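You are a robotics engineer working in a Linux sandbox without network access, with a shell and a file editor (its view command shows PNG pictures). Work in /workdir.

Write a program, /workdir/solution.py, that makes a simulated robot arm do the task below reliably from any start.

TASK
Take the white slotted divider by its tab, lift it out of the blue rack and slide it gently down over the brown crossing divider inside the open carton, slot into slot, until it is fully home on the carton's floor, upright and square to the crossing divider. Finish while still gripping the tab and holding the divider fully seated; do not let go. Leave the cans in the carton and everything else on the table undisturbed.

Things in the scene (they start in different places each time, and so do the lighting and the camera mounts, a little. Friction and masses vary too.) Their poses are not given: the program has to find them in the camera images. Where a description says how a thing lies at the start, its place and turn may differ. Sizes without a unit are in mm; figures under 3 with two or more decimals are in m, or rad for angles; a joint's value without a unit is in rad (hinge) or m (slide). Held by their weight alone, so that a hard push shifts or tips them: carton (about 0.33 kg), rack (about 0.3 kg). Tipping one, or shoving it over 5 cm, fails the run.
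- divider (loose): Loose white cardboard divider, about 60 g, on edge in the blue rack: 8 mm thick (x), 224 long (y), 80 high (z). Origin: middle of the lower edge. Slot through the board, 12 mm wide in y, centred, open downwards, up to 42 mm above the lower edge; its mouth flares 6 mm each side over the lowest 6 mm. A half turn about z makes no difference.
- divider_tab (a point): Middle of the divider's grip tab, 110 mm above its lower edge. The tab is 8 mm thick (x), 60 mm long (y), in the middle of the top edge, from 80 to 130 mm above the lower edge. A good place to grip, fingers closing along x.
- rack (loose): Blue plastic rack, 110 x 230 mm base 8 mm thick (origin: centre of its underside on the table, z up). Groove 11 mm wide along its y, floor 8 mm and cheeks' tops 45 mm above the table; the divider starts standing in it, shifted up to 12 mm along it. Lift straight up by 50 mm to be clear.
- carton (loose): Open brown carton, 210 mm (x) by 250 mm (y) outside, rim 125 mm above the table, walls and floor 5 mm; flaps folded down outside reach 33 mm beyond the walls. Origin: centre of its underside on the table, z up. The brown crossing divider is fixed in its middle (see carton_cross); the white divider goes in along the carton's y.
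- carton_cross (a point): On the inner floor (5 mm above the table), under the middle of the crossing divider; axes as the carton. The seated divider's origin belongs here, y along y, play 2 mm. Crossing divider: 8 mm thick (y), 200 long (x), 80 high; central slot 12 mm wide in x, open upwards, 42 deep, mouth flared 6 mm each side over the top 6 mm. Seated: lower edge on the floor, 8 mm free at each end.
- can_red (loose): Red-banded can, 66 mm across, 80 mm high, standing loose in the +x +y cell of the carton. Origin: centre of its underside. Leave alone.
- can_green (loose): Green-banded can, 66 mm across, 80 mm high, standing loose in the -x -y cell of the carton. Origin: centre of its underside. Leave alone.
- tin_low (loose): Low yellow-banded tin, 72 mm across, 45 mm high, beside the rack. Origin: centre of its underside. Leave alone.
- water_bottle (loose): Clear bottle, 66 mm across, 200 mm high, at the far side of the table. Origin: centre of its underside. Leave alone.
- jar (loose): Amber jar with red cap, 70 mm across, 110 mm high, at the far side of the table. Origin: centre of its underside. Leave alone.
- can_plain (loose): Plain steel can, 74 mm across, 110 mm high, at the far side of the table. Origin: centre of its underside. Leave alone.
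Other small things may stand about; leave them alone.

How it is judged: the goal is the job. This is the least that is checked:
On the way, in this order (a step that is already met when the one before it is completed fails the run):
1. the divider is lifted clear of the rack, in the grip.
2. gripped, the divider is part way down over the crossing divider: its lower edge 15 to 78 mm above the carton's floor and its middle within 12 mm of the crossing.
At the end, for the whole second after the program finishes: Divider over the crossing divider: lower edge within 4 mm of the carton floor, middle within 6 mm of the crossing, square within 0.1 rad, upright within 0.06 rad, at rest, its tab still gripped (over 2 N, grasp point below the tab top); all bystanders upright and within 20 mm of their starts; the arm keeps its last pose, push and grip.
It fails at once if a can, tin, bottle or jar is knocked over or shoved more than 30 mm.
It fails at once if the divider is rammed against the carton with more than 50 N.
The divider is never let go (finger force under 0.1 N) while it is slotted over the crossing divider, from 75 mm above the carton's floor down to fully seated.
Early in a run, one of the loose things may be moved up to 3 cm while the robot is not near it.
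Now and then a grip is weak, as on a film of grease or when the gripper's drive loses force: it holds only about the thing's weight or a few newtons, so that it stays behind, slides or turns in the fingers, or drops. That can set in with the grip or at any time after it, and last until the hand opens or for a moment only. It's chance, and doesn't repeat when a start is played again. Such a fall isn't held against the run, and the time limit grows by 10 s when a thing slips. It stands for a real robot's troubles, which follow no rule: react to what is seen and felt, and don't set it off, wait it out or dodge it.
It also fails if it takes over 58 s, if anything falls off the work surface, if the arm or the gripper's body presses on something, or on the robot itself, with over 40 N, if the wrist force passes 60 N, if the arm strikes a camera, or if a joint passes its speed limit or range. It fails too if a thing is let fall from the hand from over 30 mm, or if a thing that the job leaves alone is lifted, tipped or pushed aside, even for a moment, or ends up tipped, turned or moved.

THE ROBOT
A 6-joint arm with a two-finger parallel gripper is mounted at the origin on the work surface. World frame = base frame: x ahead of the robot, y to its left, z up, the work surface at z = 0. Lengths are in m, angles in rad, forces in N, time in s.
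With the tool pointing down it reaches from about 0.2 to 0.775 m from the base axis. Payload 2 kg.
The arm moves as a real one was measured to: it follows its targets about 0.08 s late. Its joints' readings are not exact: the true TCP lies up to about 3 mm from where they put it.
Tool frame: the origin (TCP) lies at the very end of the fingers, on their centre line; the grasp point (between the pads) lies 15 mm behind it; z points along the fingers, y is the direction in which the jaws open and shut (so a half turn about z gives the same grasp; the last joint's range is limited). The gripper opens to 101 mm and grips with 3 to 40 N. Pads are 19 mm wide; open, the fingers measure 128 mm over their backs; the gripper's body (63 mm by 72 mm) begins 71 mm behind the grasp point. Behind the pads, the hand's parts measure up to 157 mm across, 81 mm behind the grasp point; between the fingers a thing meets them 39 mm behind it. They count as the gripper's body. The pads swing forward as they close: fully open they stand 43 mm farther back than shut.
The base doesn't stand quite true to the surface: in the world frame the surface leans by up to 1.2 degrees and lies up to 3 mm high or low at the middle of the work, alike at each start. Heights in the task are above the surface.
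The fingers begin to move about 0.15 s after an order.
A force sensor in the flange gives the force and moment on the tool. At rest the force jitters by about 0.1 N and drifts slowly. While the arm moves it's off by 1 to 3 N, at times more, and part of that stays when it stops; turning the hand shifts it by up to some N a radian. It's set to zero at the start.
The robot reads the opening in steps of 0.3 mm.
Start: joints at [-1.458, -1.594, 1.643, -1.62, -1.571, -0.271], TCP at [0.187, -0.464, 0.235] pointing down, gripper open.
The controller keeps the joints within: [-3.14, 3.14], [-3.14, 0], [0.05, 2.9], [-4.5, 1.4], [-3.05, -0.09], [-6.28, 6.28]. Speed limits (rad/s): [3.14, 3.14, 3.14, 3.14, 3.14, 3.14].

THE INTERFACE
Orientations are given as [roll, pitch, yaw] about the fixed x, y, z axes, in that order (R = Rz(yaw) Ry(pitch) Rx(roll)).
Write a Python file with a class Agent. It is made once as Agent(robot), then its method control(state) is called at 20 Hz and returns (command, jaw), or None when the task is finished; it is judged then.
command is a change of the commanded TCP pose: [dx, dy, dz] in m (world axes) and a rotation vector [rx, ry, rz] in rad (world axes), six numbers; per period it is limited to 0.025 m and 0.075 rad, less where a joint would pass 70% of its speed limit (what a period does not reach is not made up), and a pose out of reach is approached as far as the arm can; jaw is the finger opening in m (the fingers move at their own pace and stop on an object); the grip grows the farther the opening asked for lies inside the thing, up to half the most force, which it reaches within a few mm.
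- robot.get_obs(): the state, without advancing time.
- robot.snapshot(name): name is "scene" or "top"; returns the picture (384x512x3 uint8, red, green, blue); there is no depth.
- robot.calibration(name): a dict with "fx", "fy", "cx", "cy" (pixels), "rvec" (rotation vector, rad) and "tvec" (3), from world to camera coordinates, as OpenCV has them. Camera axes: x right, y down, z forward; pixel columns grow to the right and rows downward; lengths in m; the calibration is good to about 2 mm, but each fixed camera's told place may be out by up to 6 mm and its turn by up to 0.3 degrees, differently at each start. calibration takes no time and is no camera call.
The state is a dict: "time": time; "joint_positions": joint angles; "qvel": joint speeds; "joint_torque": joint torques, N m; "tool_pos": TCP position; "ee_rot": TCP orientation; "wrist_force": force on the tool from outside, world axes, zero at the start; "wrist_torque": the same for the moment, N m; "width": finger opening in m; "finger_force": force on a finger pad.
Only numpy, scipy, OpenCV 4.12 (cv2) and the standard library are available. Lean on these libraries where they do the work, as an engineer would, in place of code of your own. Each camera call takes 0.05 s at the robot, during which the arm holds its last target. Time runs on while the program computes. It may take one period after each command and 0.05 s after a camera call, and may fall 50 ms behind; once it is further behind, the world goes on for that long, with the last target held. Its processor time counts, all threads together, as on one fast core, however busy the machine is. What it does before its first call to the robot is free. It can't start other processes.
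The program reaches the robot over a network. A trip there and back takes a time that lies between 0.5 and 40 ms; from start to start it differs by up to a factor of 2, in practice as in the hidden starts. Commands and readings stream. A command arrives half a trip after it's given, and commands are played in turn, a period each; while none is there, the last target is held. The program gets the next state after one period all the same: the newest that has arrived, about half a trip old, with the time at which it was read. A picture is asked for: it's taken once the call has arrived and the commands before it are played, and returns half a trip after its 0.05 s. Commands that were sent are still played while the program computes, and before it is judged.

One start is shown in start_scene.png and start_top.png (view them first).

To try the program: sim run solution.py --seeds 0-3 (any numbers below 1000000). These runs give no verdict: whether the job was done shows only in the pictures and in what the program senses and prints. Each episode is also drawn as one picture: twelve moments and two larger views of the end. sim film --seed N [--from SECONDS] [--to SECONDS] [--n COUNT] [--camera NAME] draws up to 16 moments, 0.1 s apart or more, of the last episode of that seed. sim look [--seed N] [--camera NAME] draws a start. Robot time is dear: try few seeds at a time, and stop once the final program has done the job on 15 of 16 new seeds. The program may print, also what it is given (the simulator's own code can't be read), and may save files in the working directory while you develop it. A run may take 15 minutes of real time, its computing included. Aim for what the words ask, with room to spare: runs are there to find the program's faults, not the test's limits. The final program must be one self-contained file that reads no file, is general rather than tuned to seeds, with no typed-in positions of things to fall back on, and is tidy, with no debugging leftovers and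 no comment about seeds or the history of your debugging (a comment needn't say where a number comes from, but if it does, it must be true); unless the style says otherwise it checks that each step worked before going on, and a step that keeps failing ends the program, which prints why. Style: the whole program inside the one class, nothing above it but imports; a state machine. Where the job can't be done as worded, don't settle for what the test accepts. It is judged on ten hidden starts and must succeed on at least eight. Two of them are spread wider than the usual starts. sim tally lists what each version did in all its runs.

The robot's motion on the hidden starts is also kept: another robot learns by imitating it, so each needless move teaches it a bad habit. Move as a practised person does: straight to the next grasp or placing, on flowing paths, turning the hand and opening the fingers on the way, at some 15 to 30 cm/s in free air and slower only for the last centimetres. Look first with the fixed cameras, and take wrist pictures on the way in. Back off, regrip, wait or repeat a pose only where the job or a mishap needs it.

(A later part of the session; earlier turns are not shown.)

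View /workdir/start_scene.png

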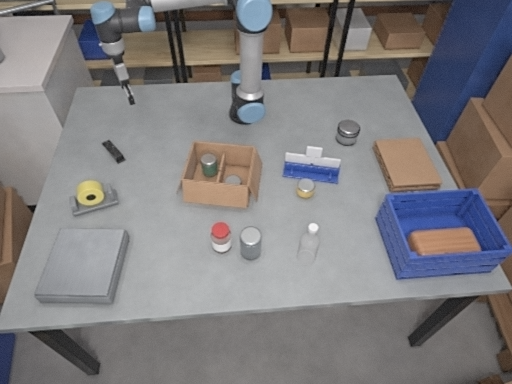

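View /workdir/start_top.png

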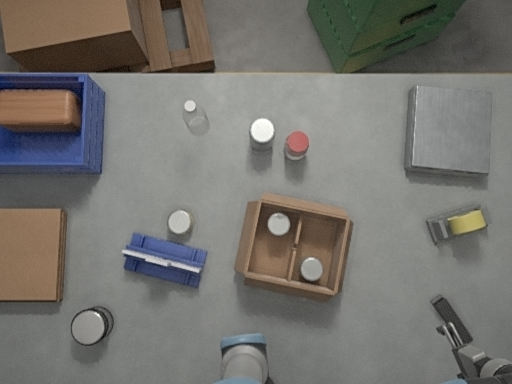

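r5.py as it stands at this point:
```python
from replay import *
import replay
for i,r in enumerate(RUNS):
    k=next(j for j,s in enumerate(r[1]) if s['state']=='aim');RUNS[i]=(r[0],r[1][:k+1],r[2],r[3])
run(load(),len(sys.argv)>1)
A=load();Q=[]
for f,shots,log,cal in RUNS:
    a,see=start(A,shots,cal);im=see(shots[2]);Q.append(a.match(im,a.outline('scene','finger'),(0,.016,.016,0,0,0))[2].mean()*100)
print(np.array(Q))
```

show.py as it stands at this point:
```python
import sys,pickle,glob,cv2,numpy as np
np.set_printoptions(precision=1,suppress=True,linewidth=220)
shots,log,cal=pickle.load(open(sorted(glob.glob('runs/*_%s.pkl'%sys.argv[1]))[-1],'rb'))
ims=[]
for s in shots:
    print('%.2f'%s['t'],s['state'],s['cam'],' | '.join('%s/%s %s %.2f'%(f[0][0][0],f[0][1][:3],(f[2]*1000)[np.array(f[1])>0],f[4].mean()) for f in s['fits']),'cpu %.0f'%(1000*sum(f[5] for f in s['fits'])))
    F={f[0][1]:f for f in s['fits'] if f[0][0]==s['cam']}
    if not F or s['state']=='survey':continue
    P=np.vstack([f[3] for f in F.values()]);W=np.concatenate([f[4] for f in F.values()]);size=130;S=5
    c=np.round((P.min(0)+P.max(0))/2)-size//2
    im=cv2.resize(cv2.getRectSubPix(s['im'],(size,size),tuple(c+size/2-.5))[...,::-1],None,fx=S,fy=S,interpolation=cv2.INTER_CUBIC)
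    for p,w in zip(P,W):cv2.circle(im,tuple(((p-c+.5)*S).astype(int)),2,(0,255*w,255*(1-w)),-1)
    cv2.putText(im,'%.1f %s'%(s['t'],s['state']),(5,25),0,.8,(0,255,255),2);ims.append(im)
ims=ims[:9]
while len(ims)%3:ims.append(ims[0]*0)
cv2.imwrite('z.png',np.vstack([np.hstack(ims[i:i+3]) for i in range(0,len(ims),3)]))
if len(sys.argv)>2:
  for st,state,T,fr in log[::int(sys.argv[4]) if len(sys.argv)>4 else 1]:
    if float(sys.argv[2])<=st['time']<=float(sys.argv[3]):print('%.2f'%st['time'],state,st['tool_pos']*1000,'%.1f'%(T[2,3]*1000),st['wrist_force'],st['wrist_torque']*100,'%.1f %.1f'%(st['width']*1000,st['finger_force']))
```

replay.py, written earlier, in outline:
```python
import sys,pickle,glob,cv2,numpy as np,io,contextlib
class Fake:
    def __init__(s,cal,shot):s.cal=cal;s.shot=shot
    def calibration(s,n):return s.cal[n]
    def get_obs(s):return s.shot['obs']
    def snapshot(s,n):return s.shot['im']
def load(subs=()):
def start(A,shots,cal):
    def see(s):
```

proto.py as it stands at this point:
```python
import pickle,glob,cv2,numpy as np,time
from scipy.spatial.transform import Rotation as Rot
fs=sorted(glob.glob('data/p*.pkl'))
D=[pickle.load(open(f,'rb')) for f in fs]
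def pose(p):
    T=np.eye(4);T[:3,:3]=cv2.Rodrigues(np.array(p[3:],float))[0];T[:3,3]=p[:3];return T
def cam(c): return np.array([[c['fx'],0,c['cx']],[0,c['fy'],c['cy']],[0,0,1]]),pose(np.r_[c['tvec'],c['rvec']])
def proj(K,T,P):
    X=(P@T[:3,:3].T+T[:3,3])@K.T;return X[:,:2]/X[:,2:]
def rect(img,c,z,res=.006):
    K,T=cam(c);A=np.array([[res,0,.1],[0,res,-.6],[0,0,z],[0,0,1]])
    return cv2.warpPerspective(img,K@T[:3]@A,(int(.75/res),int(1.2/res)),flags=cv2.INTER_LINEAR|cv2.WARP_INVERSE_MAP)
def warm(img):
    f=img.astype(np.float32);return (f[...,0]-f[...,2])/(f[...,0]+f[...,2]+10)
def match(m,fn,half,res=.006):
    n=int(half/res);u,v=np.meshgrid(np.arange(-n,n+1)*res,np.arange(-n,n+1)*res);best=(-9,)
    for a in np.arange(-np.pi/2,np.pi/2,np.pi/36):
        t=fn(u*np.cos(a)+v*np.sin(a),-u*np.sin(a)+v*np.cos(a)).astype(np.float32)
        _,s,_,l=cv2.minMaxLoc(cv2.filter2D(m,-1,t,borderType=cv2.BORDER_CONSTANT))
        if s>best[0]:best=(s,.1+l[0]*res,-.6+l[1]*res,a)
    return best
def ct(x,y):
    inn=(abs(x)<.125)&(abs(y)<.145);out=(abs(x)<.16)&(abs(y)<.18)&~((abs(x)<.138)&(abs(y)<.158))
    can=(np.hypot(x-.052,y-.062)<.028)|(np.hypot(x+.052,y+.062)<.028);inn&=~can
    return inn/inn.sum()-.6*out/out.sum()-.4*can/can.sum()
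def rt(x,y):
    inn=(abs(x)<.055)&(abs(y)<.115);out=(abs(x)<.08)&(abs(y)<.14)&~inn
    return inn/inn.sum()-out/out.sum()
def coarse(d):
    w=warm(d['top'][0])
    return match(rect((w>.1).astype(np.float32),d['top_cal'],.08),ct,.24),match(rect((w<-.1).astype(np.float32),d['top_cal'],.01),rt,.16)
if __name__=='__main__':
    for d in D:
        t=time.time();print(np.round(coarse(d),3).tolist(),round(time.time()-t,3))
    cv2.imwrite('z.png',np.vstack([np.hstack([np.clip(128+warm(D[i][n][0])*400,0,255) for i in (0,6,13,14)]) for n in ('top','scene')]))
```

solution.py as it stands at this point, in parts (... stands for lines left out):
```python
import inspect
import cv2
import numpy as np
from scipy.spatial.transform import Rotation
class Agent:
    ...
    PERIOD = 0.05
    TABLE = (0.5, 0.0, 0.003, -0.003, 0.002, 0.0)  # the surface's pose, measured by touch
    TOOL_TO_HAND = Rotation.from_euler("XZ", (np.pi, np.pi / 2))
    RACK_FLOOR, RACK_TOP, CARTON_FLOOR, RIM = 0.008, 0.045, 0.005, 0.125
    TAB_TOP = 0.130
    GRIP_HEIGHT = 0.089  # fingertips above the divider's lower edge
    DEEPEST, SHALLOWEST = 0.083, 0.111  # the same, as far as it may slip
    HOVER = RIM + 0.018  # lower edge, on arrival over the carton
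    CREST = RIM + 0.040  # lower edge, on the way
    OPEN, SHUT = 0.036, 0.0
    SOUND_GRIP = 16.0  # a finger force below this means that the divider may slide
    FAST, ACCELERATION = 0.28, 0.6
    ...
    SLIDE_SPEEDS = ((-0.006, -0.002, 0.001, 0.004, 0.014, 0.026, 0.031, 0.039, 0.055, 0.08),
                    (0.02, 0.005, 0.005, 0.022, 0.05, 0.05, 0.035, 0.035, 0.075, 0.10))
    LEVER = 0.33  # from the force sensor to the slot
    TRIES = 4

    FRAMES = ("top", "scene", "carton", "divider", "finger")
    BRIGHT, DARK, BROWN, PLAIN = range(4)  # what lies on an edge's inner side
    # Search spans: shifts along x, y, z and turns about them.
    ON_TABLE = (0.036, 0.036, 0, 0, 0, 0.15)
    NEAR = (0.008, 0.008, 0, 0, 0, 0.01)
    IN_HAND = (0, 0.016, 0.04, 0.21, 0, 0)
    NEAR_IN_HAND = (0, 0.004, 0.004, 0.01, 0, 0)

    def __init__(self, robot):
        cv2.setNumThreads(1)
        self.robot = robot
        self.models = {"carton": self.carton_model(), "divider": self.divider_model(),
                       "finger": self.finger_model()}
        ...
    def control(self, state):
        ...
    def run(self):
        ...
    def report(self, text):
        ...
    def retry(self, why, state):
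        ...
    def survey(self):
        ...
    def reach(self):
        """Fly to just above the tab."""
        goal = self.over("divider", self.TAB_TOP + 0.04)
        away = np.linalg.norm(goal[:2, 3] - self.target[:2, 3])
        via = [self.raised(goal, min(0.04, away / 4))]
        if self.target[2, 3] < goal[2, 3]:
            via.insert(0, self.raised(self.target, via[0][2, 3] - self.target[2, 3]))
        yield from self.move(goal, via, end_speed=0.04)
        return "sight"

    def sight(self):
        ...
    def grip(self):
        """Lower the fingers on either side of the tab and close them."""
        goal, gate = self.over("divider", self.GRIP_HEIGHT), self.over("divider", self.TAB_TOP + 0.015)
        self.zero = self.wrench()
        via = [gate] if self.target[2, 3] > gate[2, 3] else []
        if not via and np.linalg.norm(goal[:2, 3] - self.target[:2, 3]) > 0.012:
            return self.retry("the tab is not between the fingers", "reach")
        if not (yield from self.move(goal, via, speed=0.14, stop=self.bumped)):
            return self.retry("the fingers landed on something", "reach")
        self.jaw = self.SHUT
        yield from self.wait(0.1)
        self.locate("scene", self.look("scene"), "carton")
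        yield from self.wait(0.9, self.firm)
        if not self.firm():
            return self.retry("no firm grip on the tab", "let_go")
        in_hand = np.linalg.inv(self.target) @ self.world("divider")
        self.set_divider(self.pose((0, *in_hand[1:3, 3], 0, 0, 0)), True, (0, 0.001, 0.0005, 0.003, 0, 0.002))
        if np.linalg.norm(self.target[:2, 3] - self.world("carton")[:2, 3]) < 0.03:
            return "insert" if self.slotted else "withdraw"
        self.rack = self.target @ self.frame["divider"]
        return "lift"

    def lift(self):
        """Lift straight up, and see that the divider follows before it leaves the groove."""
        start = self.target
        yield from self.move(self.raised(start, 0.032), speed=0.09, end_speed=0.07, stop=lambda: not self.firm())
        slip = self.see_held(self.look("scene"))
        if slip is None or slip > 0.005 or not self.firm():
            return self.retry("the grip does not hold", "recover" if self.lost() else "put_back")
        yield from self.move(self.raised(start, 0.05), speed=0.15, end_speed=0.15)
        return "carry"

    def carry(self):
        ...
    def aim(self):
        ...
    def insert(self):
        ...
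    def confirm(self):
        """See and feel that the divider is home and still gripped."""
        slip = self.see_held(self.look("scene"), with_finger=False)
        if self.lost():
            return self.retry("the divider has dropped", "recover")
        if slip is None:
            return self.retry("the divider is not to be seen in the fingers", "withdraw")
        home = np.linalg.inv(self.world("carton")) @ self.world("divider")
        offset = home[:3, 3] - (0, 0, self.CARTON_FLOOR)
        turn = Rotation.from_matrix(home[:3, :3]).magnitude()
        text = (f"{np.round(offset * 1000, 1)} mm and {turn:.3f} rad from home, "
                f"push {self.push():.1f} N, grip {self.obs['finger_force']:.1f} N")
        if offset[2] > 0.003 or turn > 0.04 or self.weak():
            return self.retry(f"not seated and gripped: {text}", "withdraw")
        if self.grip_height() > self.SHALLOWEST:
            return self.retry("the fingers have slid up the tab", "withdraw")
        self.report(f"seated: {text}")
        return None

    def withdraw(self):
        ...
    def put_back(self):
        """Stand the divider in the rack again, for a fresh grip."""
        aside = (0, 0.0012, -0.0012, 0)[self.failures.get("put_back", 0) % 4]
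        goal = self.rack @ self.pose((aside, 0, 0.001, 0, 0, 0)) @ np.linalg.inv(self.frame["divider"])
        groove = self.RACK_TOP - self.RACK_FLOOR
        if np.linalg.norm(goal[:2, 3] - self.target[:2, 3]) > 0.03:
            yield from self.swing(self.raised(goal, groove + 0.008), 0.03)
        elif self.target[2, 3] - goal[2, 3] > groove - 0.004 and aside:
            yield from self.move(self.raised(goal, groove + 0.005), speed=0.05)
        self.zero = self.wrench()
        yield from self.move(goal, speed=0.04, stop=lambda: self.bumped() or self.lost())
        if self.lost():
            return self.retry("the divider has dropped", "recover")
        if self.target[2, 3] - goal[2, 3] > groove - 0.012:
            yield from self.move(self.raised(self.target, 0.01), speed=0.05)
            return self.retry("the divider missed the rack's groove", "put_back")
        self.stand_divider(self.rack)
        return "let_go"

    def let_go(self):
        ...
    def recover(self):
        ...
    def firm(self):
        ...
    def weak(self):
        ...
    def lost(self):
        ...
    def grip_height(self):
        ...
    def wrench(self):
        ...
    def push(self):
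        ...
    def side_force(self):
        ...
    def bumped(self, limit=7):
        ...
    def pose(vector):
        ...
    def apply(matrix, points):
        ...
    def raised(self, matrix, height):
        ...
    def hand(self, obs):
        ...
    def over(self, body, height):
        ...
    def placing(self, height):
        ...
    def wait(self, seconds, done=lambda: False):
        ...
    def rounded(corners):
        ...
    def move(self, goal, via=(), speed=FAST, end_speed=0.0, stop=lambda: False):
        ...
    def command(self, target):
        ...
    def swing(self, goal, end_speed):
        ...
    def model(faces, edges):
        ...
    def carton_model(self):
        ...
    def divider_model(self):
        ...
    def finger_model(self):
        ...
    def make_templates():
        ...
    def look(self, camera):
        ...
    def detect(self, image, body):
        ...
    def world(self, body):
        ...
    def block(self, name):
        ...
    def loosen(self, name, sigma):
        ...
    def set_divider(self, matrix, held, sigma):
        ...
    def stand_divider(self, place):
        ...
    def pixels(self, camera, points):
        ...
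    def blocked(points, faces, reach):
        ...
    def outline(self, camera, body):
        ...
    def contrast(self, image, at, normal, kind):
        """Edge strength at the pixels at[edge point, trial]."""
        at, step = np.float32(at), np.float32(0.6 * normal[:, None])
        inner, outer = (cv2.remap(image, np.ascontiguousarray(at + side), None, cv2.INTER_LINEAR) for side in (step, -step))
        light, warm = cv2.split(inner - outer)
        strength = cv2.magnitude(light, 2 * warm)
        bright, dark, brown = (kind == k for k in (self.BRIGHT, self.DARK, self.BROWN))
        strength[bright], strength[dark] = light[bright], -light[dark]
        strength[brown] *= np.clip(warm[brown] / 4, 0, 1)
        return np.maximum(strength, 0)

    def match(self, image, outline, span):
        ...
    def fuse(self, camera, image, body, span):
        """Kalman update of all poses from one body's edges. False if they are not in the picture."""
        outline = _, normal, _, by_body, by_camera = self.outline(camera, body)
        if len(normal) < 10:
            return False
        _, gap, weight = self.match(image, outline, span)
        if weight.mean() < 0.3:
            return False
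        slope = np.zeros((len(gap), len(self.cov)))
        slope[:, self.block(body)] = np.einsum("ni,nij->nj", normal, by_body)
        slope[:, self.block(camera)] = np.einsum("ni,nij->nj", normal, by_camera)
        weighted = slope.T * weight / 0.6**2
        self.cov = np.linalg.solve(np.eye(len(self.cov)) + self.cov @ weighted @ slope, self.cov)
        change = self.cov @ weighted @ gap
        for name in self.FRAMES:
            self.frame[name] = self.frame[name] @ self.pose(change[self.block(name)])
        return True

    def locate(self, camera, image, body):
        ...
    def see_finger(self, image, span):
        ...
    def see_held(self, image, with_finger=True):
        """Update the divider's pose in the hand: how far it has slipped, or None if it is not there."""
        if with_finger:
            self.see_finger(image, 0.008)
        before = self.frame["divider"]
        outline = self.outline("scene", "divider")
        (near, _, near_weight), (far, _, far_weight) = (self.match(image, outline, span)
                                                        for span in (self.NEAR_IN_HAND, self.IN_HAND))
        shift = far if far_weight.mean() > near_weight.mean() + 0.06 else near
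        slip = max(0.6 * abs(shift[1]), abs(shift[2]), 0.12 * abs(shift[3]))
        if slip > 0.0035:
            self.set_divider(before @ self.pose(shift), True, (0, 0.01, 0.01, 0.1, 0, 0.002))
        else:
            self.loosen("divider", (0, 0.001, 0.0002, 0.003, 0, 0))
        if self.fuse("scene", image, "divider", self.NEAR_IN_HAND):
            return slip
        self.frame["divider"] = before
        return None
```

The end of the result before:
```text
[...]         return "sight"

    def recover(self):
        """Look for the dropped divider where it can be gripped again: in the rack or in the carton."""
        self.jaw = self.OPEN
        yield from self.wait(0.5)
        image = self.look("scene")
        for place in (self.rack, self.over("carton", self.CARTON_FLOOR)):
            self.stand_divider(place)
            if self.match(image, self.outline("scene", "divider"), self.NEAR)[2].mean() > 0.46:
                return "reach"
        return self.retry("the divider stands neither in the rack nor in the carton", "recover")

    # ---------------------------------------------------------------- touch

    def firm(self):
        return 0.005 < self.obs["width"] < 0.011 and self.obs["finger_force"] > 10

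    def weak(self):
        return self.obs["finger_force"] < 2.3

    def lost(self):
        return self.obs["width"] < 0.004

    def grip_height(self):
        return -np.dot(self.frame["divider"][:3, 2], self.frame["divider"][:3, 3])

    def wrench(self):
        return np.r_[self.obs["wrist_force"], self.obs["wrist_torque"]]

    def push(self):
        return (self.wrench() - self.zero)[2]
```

```bash
cd /workdir; python3 r5.py v 2>/dev/null | tail -10;  python3 show.py 2739 8.5 10.5 2
```

View /workdir/z.png

```text
_2737 [-0.7  0.6  0.4  nan  nan  nan  2.5  nan  nan] close moment [ -0.6 -20.7  -8.8   0.1]
_2736 [ 0.1  0.6  2.   nan  nan  nan -1.5  nan  nan] close moment [-0.6  7.9 -7.3 -0.4]
_2739 [-3.2  2.3  4.2  nan  nan  nan  8.9  nan  nan] close moment [ -0.5 -22.2  -4.8  -1.4]
_2741 [0.6 0.6 0.9 nan nan nan 2.2 nan nan] close moment [  1.6   2.5 -12.4   1.3]
_4757 [-0.4  1.7  1.7  nan  nan  nan  0.4  nan  nan] close moment [ 2.   0.5 -3.1  0.1]
_4809 [ 1.   1.4  1.3  nan  nan  nan -2.3  nan  nan] close moment [ 0.6 -0.8 -6.5  1.6]
_4812 [ 4.1  0.3  1.6  nan  nan  nan -1.   nan  nan] close moment [  -2.8 -120.9   15.8   -0.8]
_4874 [-2.2  0.8  0.8  nan  nan  nan -1.5  nan  nan] close moment [  1.2 -11.6  -1.3   1. ]
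mean [-0.1  1.1  1.6 -0.1  0.1 -0.1  0.2  nan  nan] std [1.7 0.7 0.9 1.  0.7 0.3 2.6 nan nan] max [4.1 2.7 4.2 1.7 0.9 0.6 8.9 nan nan]
[80.3 91.4 81.8 77.9 76.3 74.3 80.1 71.6 78.2 92.9 88.9 82.6 89.6 84.1 98.7 79.1 84.2 79.6 76.5 91.4 92.4 83.8 78.4 77.7 85. ]
0.00 survey top  cpu 0
0.05 survey scene t/car [ 0.1 -4.8 51.6] 0.67 | t/car [-0.   0.  -0.5] 0.66 | s/car [ -5.8 -12.6  -3. ] 0.44 | t/div [-1.7 -5.3 34.3] 0.89 | t/div [-0.  -0.   0.1] 0.87 | s/div [-0.7 -0.2  0.4] 0.67 cpu 40
3.63 sight scene s/fin [10.8 -4.3] 0.91 | s/div [ 0.1 -0.9  2. ] 0.60 | s/div [ 0.1 -0.9  2. ] 0.60 cpu 4
4.54 grip scene s/car [-0.5 -0.1  0.7] 0.48 | s/car [-0.5 -0.1  0.7] 0.48 cpu 16
5.29 lift scene s/fin [ 0.4 -2.1] 0.94 | s/div [-1.3 -2.3 17. ] 0.43 | s/div [-1.3 -2.3 17. ] 0.43 | s/div [-1.3 -2.3 17. ] 0.43 cpu 8
7.84 aim scene s/fin [1.1 1.1] 0.72 | s/div [6.9 1.9 6. ] 0.66 | s/div [7.3 1.9 6.3] 0.66 | s/div [ 0.1  0.  -0.1] 0.66 | s/car [ 0.7 -0.3 -1.1] 0.46 | s/car [ 0.7 -0.3 -1.1] 0.46 cpu 28
10.39 confirm scene s/div [-1.9 -0.2  4.4] 0.59 | s/div [-1.9 -0.2  4.4] 0.59 | s/div [-1.9 -0.2  4.4] 0.59 cpu 8
8.54 insert [ 555.9 -253.6  182.4] 170.0 [-1.2  0.3 -0.9] [ 1.9  0.2 -3. ] 7.4 17.2
8.64 insert [ 555.8 -253.6  172.4] 160.8 [-0.7 -1.  -0.5] [ 0.  -0.6 -2.3] 7.4 17.2
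8.74 insert [ 555.8 -253.7  163. ] 152.5 [-1.6  0.3  0.1] [ 1.5  0.7 -2.3] 7.4 17.2
8.84 insert [ 555.8 -253.7  154.5] 145.2 [-1.  -0.3  0.1] [ 1.   0.6 -2. ] 7.4 17.2
8.94 insert [ 555.7 -253.7  146.9] 139.5 [-1.3  0.6 -0.2] [ 0.4 -2.2 -2.7] 7.4 17.2
9.04 insert [ 555.7 -253.7  140.8] 135.2 [-0.9  0.2  0.2] [ 2.4 -0.2 -1.7] 7.4 17.2
9.14 insert [ 555.7 -253.7  136.1] 131.6 [-0.7 -0.1 -0.4] [ 0.6  0.5 -2. ] 7.4 17.2
9.24 insert [ 555.7 -253.7  132.4] 128.1 [-1.1  0.7  0.6] [14.5 -1.6 -0.9] 7.4 17.2
9.34 insert [ 555.8 -253.7  129. ] 124.5 [-0.9  0.5  0.3] [21.1 -2.1 -1.6] 7.4 17.2
9.44 insert [ 555.8 -253.6  125.4] 120.0 [-1.1  0.7 -0.3] [24.  -3.  -2.4] 7.4 17.2
9.54 insert [ 555.8 -253.5  121.2] 115.0 [-0.5  0.4 -0.1] [20.7 -4.2 -2.4] 7.4 17.2
9.64 insert [ 555.7 -253.5  116.2] 110.0 [-1.5  1.2  0.3] [15.7 -0.6 -1.9] 7.4 17.2
9.74 insert [ 555.7 -253.5  111.2] 105.4 [-1.6 -0.3 -0. ] [11.  -1.7 -2.1] 7.4 17.2
9.84 insert [ 555.7 -253.5  106.4] 101.9 [-1.2  0.5  0.1] [ 9.9 -0.1 -1.9] 7.4 17.2
9.94 insert [ 555.7 -253.5  102.7] 99.3 [-1.1  0.9 -0.4] [ 8.1 -1.5 -4. ] 7.4 17.2
10.04 insert [ 555.6 -253.5   99.9] 97.7 [-1.   0.3 -0.1] [ 5.1 -1.6 -1.6] 7.4 17.2
10.14 insert [ 555.7 -253.6   98.1] 97.0 [-1.1 -1.   2.2] [-30.5   6.4  -2.1] 7.4 17.6
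10.24 insert [ 556.  -253.9   97.8] 97.0 [-2.6  1.7 10.6] [62.6 64.5 -3.9] 7.4 18.7
10.34 insert [ 556.  -253.9   97.8] 97.0 [-2.8  1.8 10.7] [64.3 70.5 -4.9] 7.4 18.6
```

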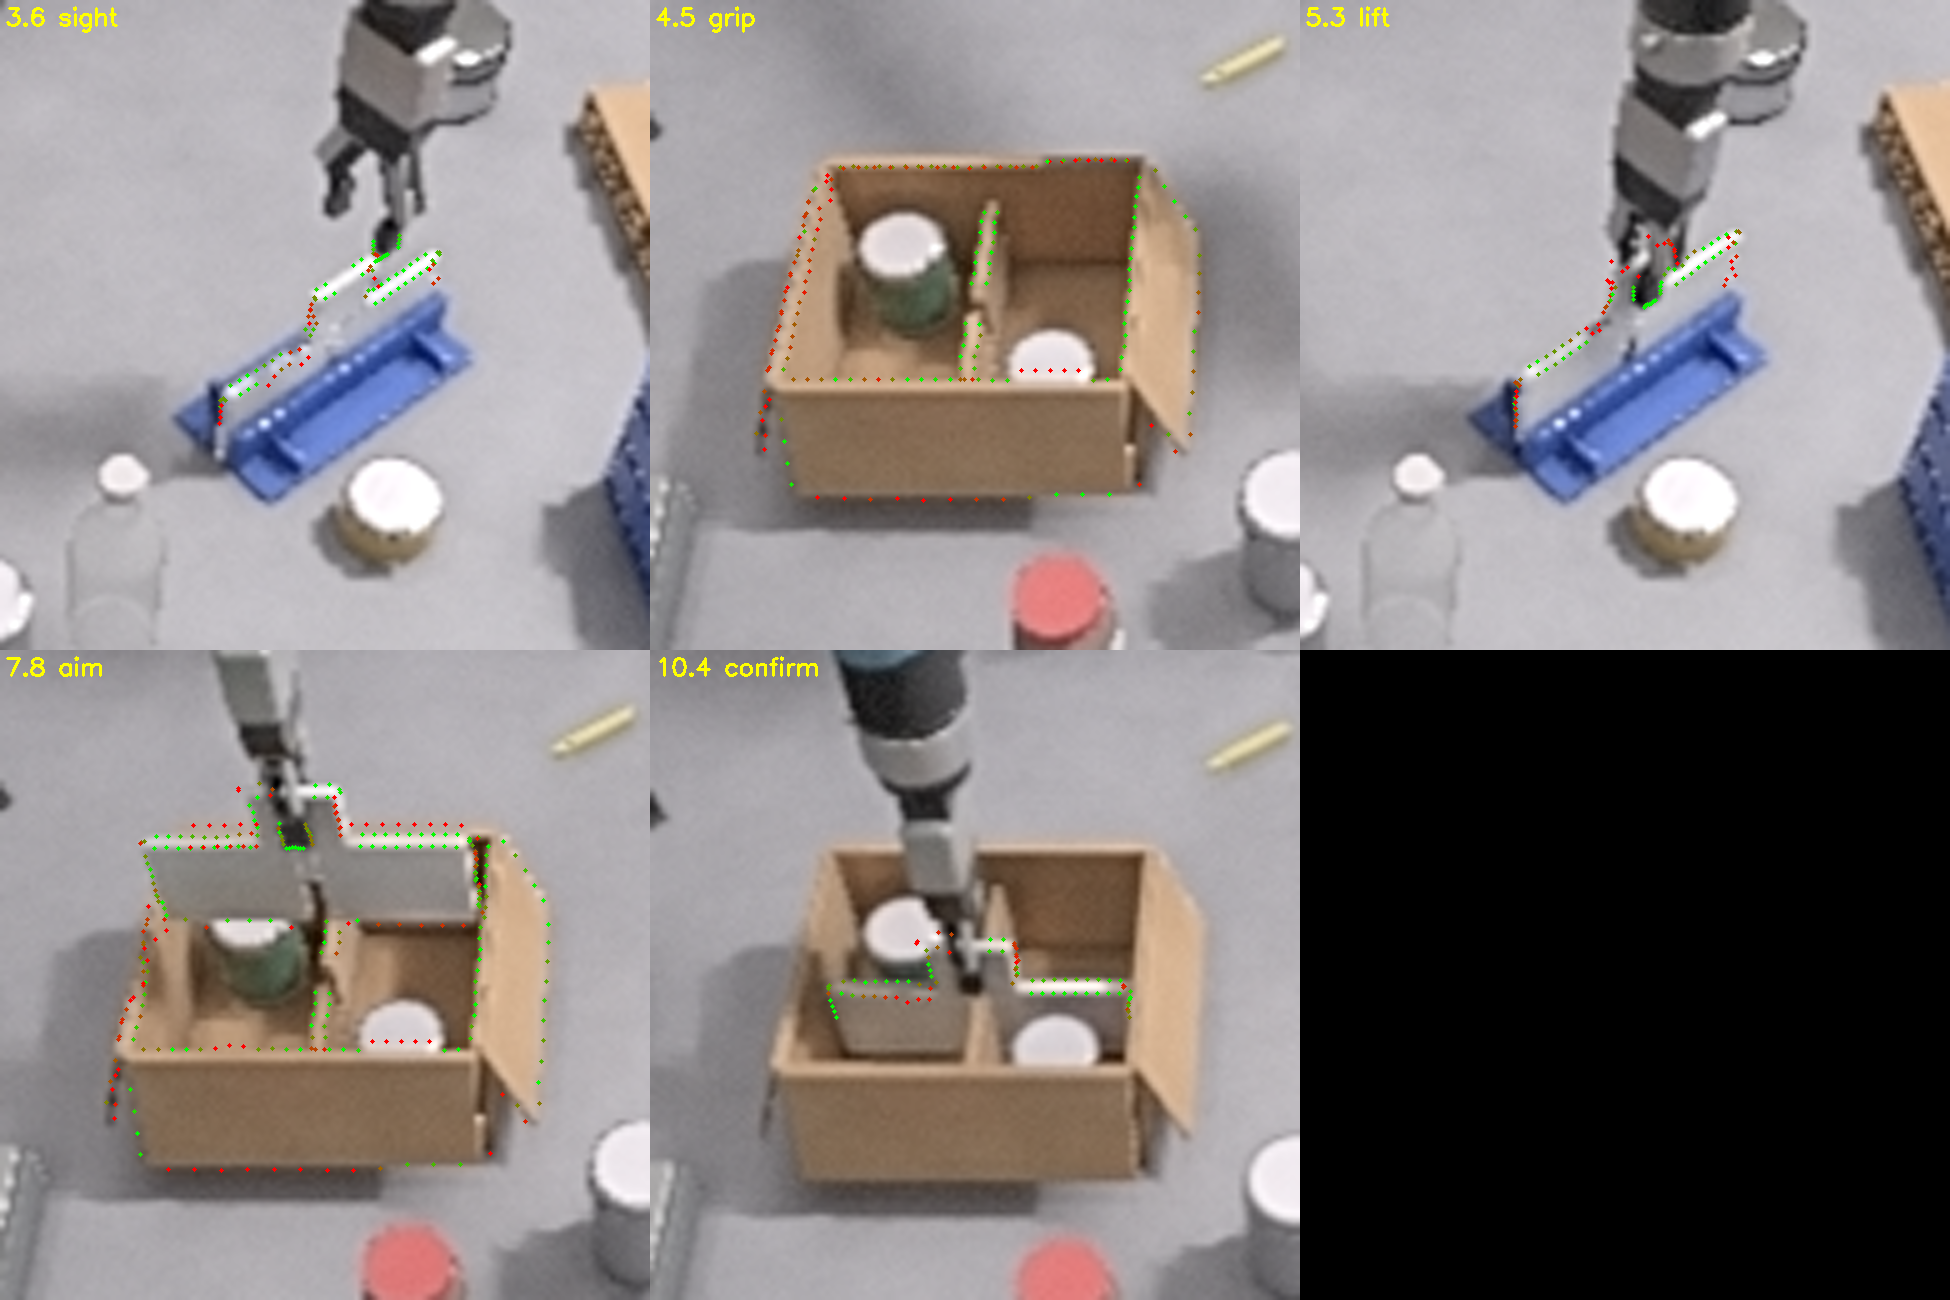

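```bash
cd /workdir; cat > r6.py <<'E'
from replay import *
for f,shots,log,cal in RUNS:
    o=[]
    for s in shots[2],shots[4]:
        b=[l[0] for l in log if abs(l[0]['time']-s['t'])<1e-6][0]
        o+=[(s['obs']['time']-s['t'])*1e3,(s['obs']['tool_pos']-b['tool_pos'])[2]*1e3,(s['pictured'][2,3]-b['tool_pos'][2])*1e3,(s['target'][2,3]-s['obs']['tool_pos'][2])*1e3]
    lag=[(l[0]['tool_pos'][2]-l[2][2,3])*1e3 for l in log if l[1]=='insert' and .19<l[0]['tool_pos'][2]<.2]
    print(f[-9:-4],np.array(o),'finger z at lift %.1f'%(shots[4]['fits'][0][2][2]*1e3),'lag %.1f'%np.mean(lag),shots[0]['obs']['time'],shots[1]['obs']['time'])
ims=[]
for f,shots,log,cal in RUNS[-12:]:
    for s in (shots[2],shots[4]):
        F=s['fits'][0];c=np.round(F[3].mean(0));S=12
        im=cv2.resize(cv2.getRectSubPix(s['im'],(25,25),tuple(c))[...,::-1],None,fx=S,fy=S,interpolation=cv2.INTER_CUBIC)
        for p,w in zip(F[3],F[4]):cv2.circle(im,tuple(((p-c+12.5)*S).astype(int)),2,(0,255*w,255*(1-w)),-1)
        cv2.putText(im,f[-9:-4],(5,25),0,.8,(0,255,255),2);ims.append(im)
cv2.imwrite('z.png',np.vstack([np.hstack(ims[i:i+6]) for i in range(0,24,6)]))
E
python3 r6.py
```

View /workdir/z.png

```text
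16601 [58.3 -3.8 -0.5 -1.2 50.   3.9  0.   2.4] finger z at lift 0.6 lag 11.2 0.05 0.1
16594 [50.  -3.4  0.  -1.7 50.   3.9  0.   2.4] finger z at lift -1.6 lag 11.2 0.05 0.1083
16596 [50.  -3.5  0.  -1.5 58.3  4.4  0.6  1.9] finger z at lift 0.0 lag 11.2 0.05 0.1083
16597 [50.  -3.5 -0.  -1.6 50.   3.9  0.   2.4] finger z at lift -0.1 lag 11.2 0.05 0.1083
17739 [50.  -3.5  0.  -1.6 58.3  4.4  0.6  1.9] finger z at lift -2.1 lag 11.2 0.05 0.1083
17742 [50.  -3.5  0.  -1.6 58.4  4.4  0.6  1.9] finger z at lift -2.9 lag 11.2 0.05 0.1083
17768 [50.  -3.5  0.  -1.6 50.   3.9  0.   2.4] finger z at lift -1.1 lag 11.2 0.05 0.1083
17821 [50.  -3.4  0.  -1.5 50.   3.9  0.   2.4] finger z at lift -1.3 lag 11.2 0.05 0.1083
19307 [50.  -3.4  0.  -1.7 50.   3.9  0.   2.4] finger z at lift -3.5 lag 11.2 0.05 0.1083
19310 [50.  -3.5  0.  -1.7 58.4  4.4  0.6  1.9] finger z at lift -1.5 lag 11.2 0.05 0.1083
19948 [58.4 -3.9 -0.6 -1.2 50.   3.9  0.   2.4] finger z at lift 0.6 lag 11.2 0.05 0.1
19414 [58.3 -3.9 -0.6 -1.2 50.   3.9  0.   2.4] finger z at lift -1.3 lag 11.2 0.05 0.1
29127 [50.  -3.4  0.  -1.7 58.3  4.4  0.6  1.9] finger z at lift 0.3 lag 12.5 0.05 0.1083
30366 [50.  -3.4 -0.  -1.6 50.   3.9  0.   2.3] finger z at lift 0.6 lag 12.5 0.05 0.1083
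31409 [50.  -3.3 -0.  -1.7 58.3  4.4  0.6  1.9] finger z at lift 1.2 lag 12.5 0.05 0.1083
32602 [58.3 -3.8 -0.5 -1.3 50.   3.9  0.   2.4] finger z at lift 4.0 lag 12.5 0.05 0.1
_1443 [58.4 -3.8 -0.5 -1.3 50.   3.9  0.   2.4] finger z at lift -1.1 lag 11.4 0.05 0.1
_2737 [50.  -3.5  0.  -1.7 50.   3.9  0.   2.4] finger z at lift -1.9 lag 12.5 0.05 0.1083
_2736 [50.  -3.4  0.  -1.6 50.   3.9  0.   2.3] finger z at lift 0.2 lag 12.5 0.05 0.1083
_2739 [58.4 -3.9 -0.6 -1.2 50.   3.9  0.   2.3] finger z at lift -2.1 lag 12.5 0.05 0.1
_2741 [58.4 -3.8 -0.6 -1.2 50.   3.9  0.   2.4] finger z at lift -0.1 lag 12.4 0.05 0.1
_4757 [58.3 -3.8 -0.5 -1.1 50.   3.9  0.   2.3] finger z at lift 0.4 lag 12.5 0.05 0.1
_4809 [58.4 -3.9 -0.6 -1.2 50.   3.9  0.   2.4] finger z at lift -0.9 lag 12.5 0.05 0.1
_4812 [58.3 -3.8 -0.5 -1.3 50.   3.9  0.   2.4] finger z at lift 7.6 lag 12.4 0.05 0.1
_4874 [50.  -3.5  0.  -1.6 58.4  4.4  0.6  1.9] finger z at lift -3.1 lag 12.5 0.05 0.1083
```

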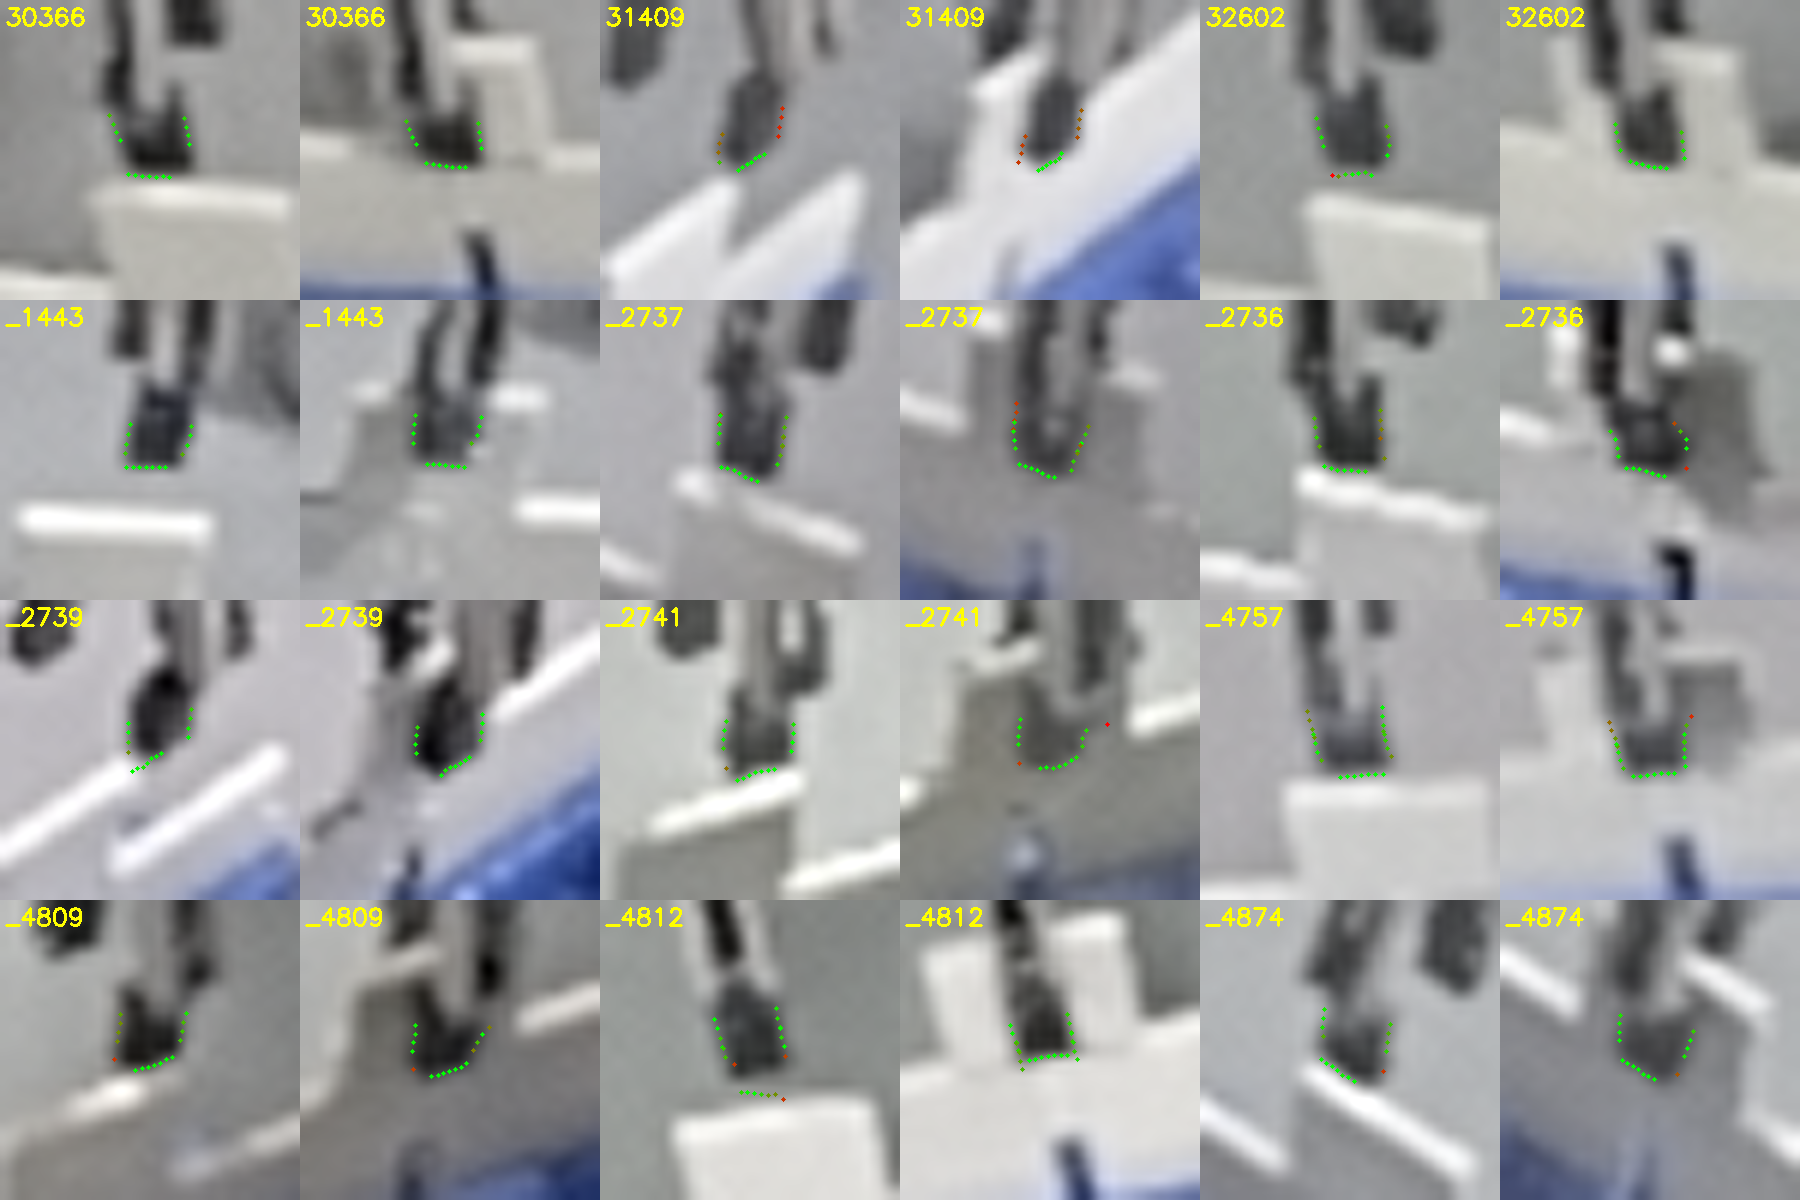

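```bash
cd /workdir; python3 - <<'E'
s=open('solution.py').read()
def between(a,b,new):
    global s
    i=s.index(a);j=s.index(b,i);s=s[:i]+new+s[j:]
def rep(a,b):
    global s
    assert a in s,a
    s=s.replace(a,b)
rep('''        """Fly to just above the tab."""
        goal = self.over("divider", self.TAB_TOP + 0.04)''','''        """Fly to a point above the tab, where the fingertip stands clear of it in the picture."""
        goal = self.over("divider", self.TAB_TOP + 0.06)''')
rep("min(0.04, away / 4)","min(0.033, away / 4)")
rep("self.move(goal, via, end_speed=0.04)\n        return \"sight\"","self.move(goal, via, end_speed=0.06)\n        return \"sight\"")
rep("via, speed=0.14, stop=self.bumped","via, speed=0.16, stop=self.bumped")
rep('''        strength[brown] *=''','''        if dark.any():
            within = cv2.remap(image, np.ascontiguousarray(at + 2.5 * step), None, cv2.INTER_LINEAR)
            strength[dark] *= np.clip((125 - within[dark][..., 0]) / 35, 0, 1)
        strength[brown] *=''')
rep('''        if slip is None or slip > 0.005 or not self.firm():''','''        if not self.firm() or (slip is not None and slip > 0.005):''')
rep("NEAR_IN_HAND = (0, 0.004, 0.004, 0.01, 0, 0)","NEAR_IN_HAND = (0, 0.004, 0.004, 0.01, 0, 0)")
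between('''        slip = max(0.6''','''        if self.fuse("scene", image, "divider", self.NEAR_IN''','''        slip = max(0.4 * abs(shift[1]), abs(shift[2]), 0.12 * abs(shift[3]))
        if slip > 0.004:
            self.set_divider(before @ self.pose(shift), True, (0, 0.01, 0.01, 0.1, 0, 0.002))
        else:
            self.frame["divider"] = before @ self.pose((0, shift[1], 0, 0, 0, 0))
            self.loosen("divider", (0, 0.001 + abs(shift[1]), 0.0002, 0.003, 0, 0))
''')
rep("weight.mean() < 0.3:","weight.mean() < 0.27:")
rep('''        if offset[2] > 0.003 or''','''        if offset[2] > 0.0035 or''')
open('solution.py','w').write(s)
E
python3 r5.py v 2>/dev/null; python3 - <<'E'
# survey on the 16 saved starts, with the real class
import sys;sys.path.insert(0,'/workdir')
from replay import *
A=load();obs=RUNS[0][1][0]['obs']
for f in sorted(glob.glob('data/p*.pkl')):
    d=pickle.load(open(f,'rb'));cal={n:d[n+'_cal'] for n in('top','scene')}
    a,_=start(A,[dict(cam=n,im=d[n][0],obs=obs,pictured=np.eye(4),target=np.eye(4)) for n in('top','scene')],cal)
    print(a.world('carton')[:2,3]*1e3,a.world('divider')[:2,3]*1e3,end=';')
E
```

```text
16601 [ 1.9  1.7  0.9 -0.8  0.8  0.1 -1.6  nan  nan] close moment [ 0.6 24.8 -7.5 -0.8]
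16594 [-3.1  2.4  1.4  0.6 -0.9  0.1 -1.6  nan  nan] close moment [ -1.9 168.1   0.4  -1.7]
16596 [ 2.6  2.6  0.8  1.2 -0.1 -0.  -1.   nan  nan] close moment [ -0.5  39.2  -9.  -10.1]
16597 [ 0.7  0.7  1.2 -1.8 -1.  -0.1 -0.2  nan  nan] close moment [ 0.5 -0.5  1.7  3.8]
17739 [-1.9  1.2  1.5  0.6 -0.8  0.3  2.   nan  nan] close moment [  0.1 -19.3  -4.   -0.4]
17742 [-0.9  0.5  1.2  0.5  1.4 -0.1 -1.1  nan  nan] close moment [-2.3 -4.8 -6.2 -1.5]
17768 [-0.6  0.9  0.7  0.2  0.4 -0.4  2.4  nan  nan] close moment [  0.4 -10.6  -5.8   2.2]
17821 [ 0.6  1.2  1.   nan  nan  nan -2.1  nan  nan] close moment [ 0.8  2.3 -0.1  1.8]
19307 [-1.7  1.1  1.1 -1.   0.5 -0.7  1.2  nan  nan] close moment [-0.6 15.7 -0.6  0.4]
19310 [-2.   1.4  1.  -1.6 -0.   0.1 -1.2  nan  nan] close moment [ 0.8  7.4 -5.   2.4]
19948 [ 0.2  1.9  1.8  0.1  0.7 -0.4  1.7  nan  nan] close moment [  2.1 -16.   -1.8   1.1]
19414 [-0.3  0.3  2.2  nan  nan  nan  5.2  nan  nan] close moment [12.3  8.2 -4.   0.9]
29127 [0.5 0.5 0.5 nan nan nan 0.8 nan nan] close moment [-0.1 -9.6 -6.9  1.2]
30366 [-0.3  0.5  0.9  nan  nan  nan -2.5  nan  nan] close moment [ 0.4  0.6 -5.1 -1.5]
31409 [-0.5  1.3  1.3  nan  nan  nan  0.4  nan  nan] close moment [  1.3 -33.5  -3.8   1.8]
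32602 [-0.5  1.3  3.9  nan  nan  nan  1.4  nan  nan] close moment [ -1.2  37.1 -12.8  -4.8]
_1443 [-0.4  1.3  1.   nan  nan  nan -4.4  nan  nan] close moment [ 2.3 23.2  9.4  8.1]
_2737 [-0.7  0.6  0.5  nan  nan  nan  2.7  nan  nan] close moment [ -0.6 -20.7  -8.8   0.1]
_2736 [ 0.2  0.6  1.4  nan  nan  nan -1.6  nan  nan] close moment [-0.6  7.9 -7.3 -0.4]
_2739 [-3.2  2.3  3.2  nan  nan  nan  5.9  nan  nan] close moment [ -0.5 -22.2  -4.8  -1.4]
_2741 [0.3 0.4 0.6 nan nan nan 2.4 nan nan] close moment [  1.6   2.5 -12.4   1.3]
_4757 [-0.8  1.8  1.1  nan  nan  nan  0.2  nan  nan] close moment [ 2.   0.5 -3.1  0.1]
_4809 [ 0.9  1.4  0.8  nan  nan  nan -2.7  nan  nan] close moment [ 0.6 -0.8 -6.5  1.6]
_4812 [-0.9  1.8  0.8  nan  nan  nan -1.2  nan  nan] close moment [  -2.8 -120.9   15.8   -0.8]
_4874 [-2.3  0.8  0.6  nan  nan  nan -2.1  nan  nan] close moment [  1.2 -11.6  -1.3   1. ]
mean [-0.5  1.2  1.3 -0.2  0.1 -0.1  0.1  nan  nan] std [1.4 0.6 0.8 1.  0.8 0.3 2.4 nan nan] max [3.2 2.6 3.9 1.8 1.4 0.7 5.9 nan nan]
[80.4 90.8 81.5 78.9 78.2 74.7 79.6 73.9 78.6 90.3 84.6 82.6 89.6 82.6 99.1 90.1 84.5 79.5 73.2 91.5 87.8 73.  78.5 93.9 79.1]
[ 389.3 -302.8] [475.2 169.1];[482.  298.1] [ 479.8 -149.2];[ 560.  -217.5] [583.  300.3];[476.6 207.1] [ 507.7 -195.4];[ 510.1 -132.6] [600.  239.5];[ 528.4 -227. ] [600.  195.5];[565.6 167.8] [ 492.7 -312.6];[500.1 141.6] [ 570. -290.];[530.7 183.7] [ 568.1 -263.2];[456.2 255.8] [ 585.2 -115.5];[ 438.9 -284.1] [520.4 283.5];[513.7 167.6] [ 396.1 -156.8];[ 551.8 -216.1] [518.6 192.8];[ 519.7 -168.6] [519.9 298.8];[ 464.2 -221.2] [592.3 137.2];[503.7 176.3] [ 592.1 -142.6];
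```

```bash
cd /workdir; sed -i 's/yield from self.move(goal, speed=0.04, stop=lambda: self.bumped() or self.lost())/yield from self.move(goal, speed=0.028, stop=lambda: self.bumped() or self.lost())/' solution.py; sim run solution.py --seeds 100-107; sim tally | tail -2
```

```text
seed 100: ran (10.24 s, 0.12 s of it while the program computed)
  peaks (forces smoothed over 0.04 s; joint_speed as a share of its limit): {'wrist_N': 5.5, 'joint_speed': 0.42}
  printed:
      8.9 s confirm: seated: [0.2 1.  0.2] mm and 0.001 rad from home, push 5.8 N, grip 17.9 N
seed 101: ran (11.65 s, 0.13 s of it while the program computed)
  peaks (forces smoothed over 0.04 s; joint_speed as a share of its limit): {'wrist_N': 8.49, 'joint_speed': 0.38}
  printed:
     10.3 s confirm: seated: [ 0.1 -1.1  0.1] mm and 0.002 rad from home, push 8.9 N, grip 18.3 N
seed 102: ran (10.24 s, 0.13 s of it while the program computed)
  peaks (forces smoothed over 0.04 s; joint_speed as a share of its limit): {'wrist_N': 8.31, 'joint_speed': 0.53}
  printed:
      8.9 s confirm: seated: [ 0.2 -1.  -0.4] mm and 0.002 rad from home, push 8.9 N, grip 18.3 N
seed 103: ran (11.4 s, 0.13 s of it while the program computed)
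  peaks (forces smoothed over 0.04 s; joint_speed as a share of its limit): {'wrist_N': 6.41, 'joint_speed': 0.35}
  printed:
     10.1 s confirm: seated: [-0.2 -0.1  0.1] mm and 0.001 rad from home, push 6.7 N, grip 19.0 N
seed 104: ran (10.05 s, 0.13 s of it while the program computed)
  peaks (forces smoothed over 0.04 s; joint_speed as a share of its limit): {'wrist_N': 5.69, 'joint_speed': 0.28}
  printed:
      8.8 s confirm: seated: [-0.1 -0.3  0.4] mm and 0.001 rad from home, push 6.1 N, grip 17.9 N
seed 105: ran (10.8 s, 0.13 s of it while the program computed)
  peaks (forces smoothed over 0.04 s; joint_speed as a share of its limit): {'wrist_N': 5.16, 'joint_speed': 0.29}
  printed:
      9.5 s confirm: seated: [ 0.1  0.7 -0.1] mm and 0.003 rad from home, push 6.1 N, grip 17.9 N
seed 106: ran (11.29 s, 0.13 s of it while the program computed)
  peaks (forces smoothed over 0.04 s; joint_speed as a share of its limit): {'wrist_N': 7.08, 'joint_speed': 0.27}
  printed:
     10.0 s confirm: seated: [0.4 3.3 0.3] mm and 0.001 rad from home, push 6.5 N, grip 18.0 N
seed 107: ran (10.03 s, 0.12 s of it while the program computed)
  peaks (forces smoothed over 0.04 s; joint_speed as a share of its limit): {'wrist_N': 4.51, 'joint_speed': 0.37}
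  printed:
      8.7 s confirm: seated: [-0.1  1.6  0.4] mm and 0.002 rad from home, push 4.7 N, grip 17.9 N
seed 100 drawn, picture: /workdir/pics/film_59_100.png
seed 101 drawn, picture: /workdir/pics/film_59_101.png
seed 102 drawn, picture: /workdir/pics/film_59_102.png
seed 103 drawn, picture: /workdir/pics/film_59_103.png
seed 104 drawn, picture: /workdir/pics/film_59_104.png
seed 105 drawn, picture: /workdir/pics/film_59_105.png
seed 106 drawn, picture: /workdir/pics/film_59_106.png
seed 107 drawn, picture: /workdir/pics/film_59_107.png
8 run
version 11, dev.py: 8 runs, on seeds 30-37; peak wrist force 11 N, highest fall 0 mm, largest shift of a thing to be left alone 4 mm
version 12, solution.py as it stands: 8 runs, on seeds 100-107; peak wrist force 8 N, highest fall 0 mm, largest shift of a thing to be left alone 0 mm
```

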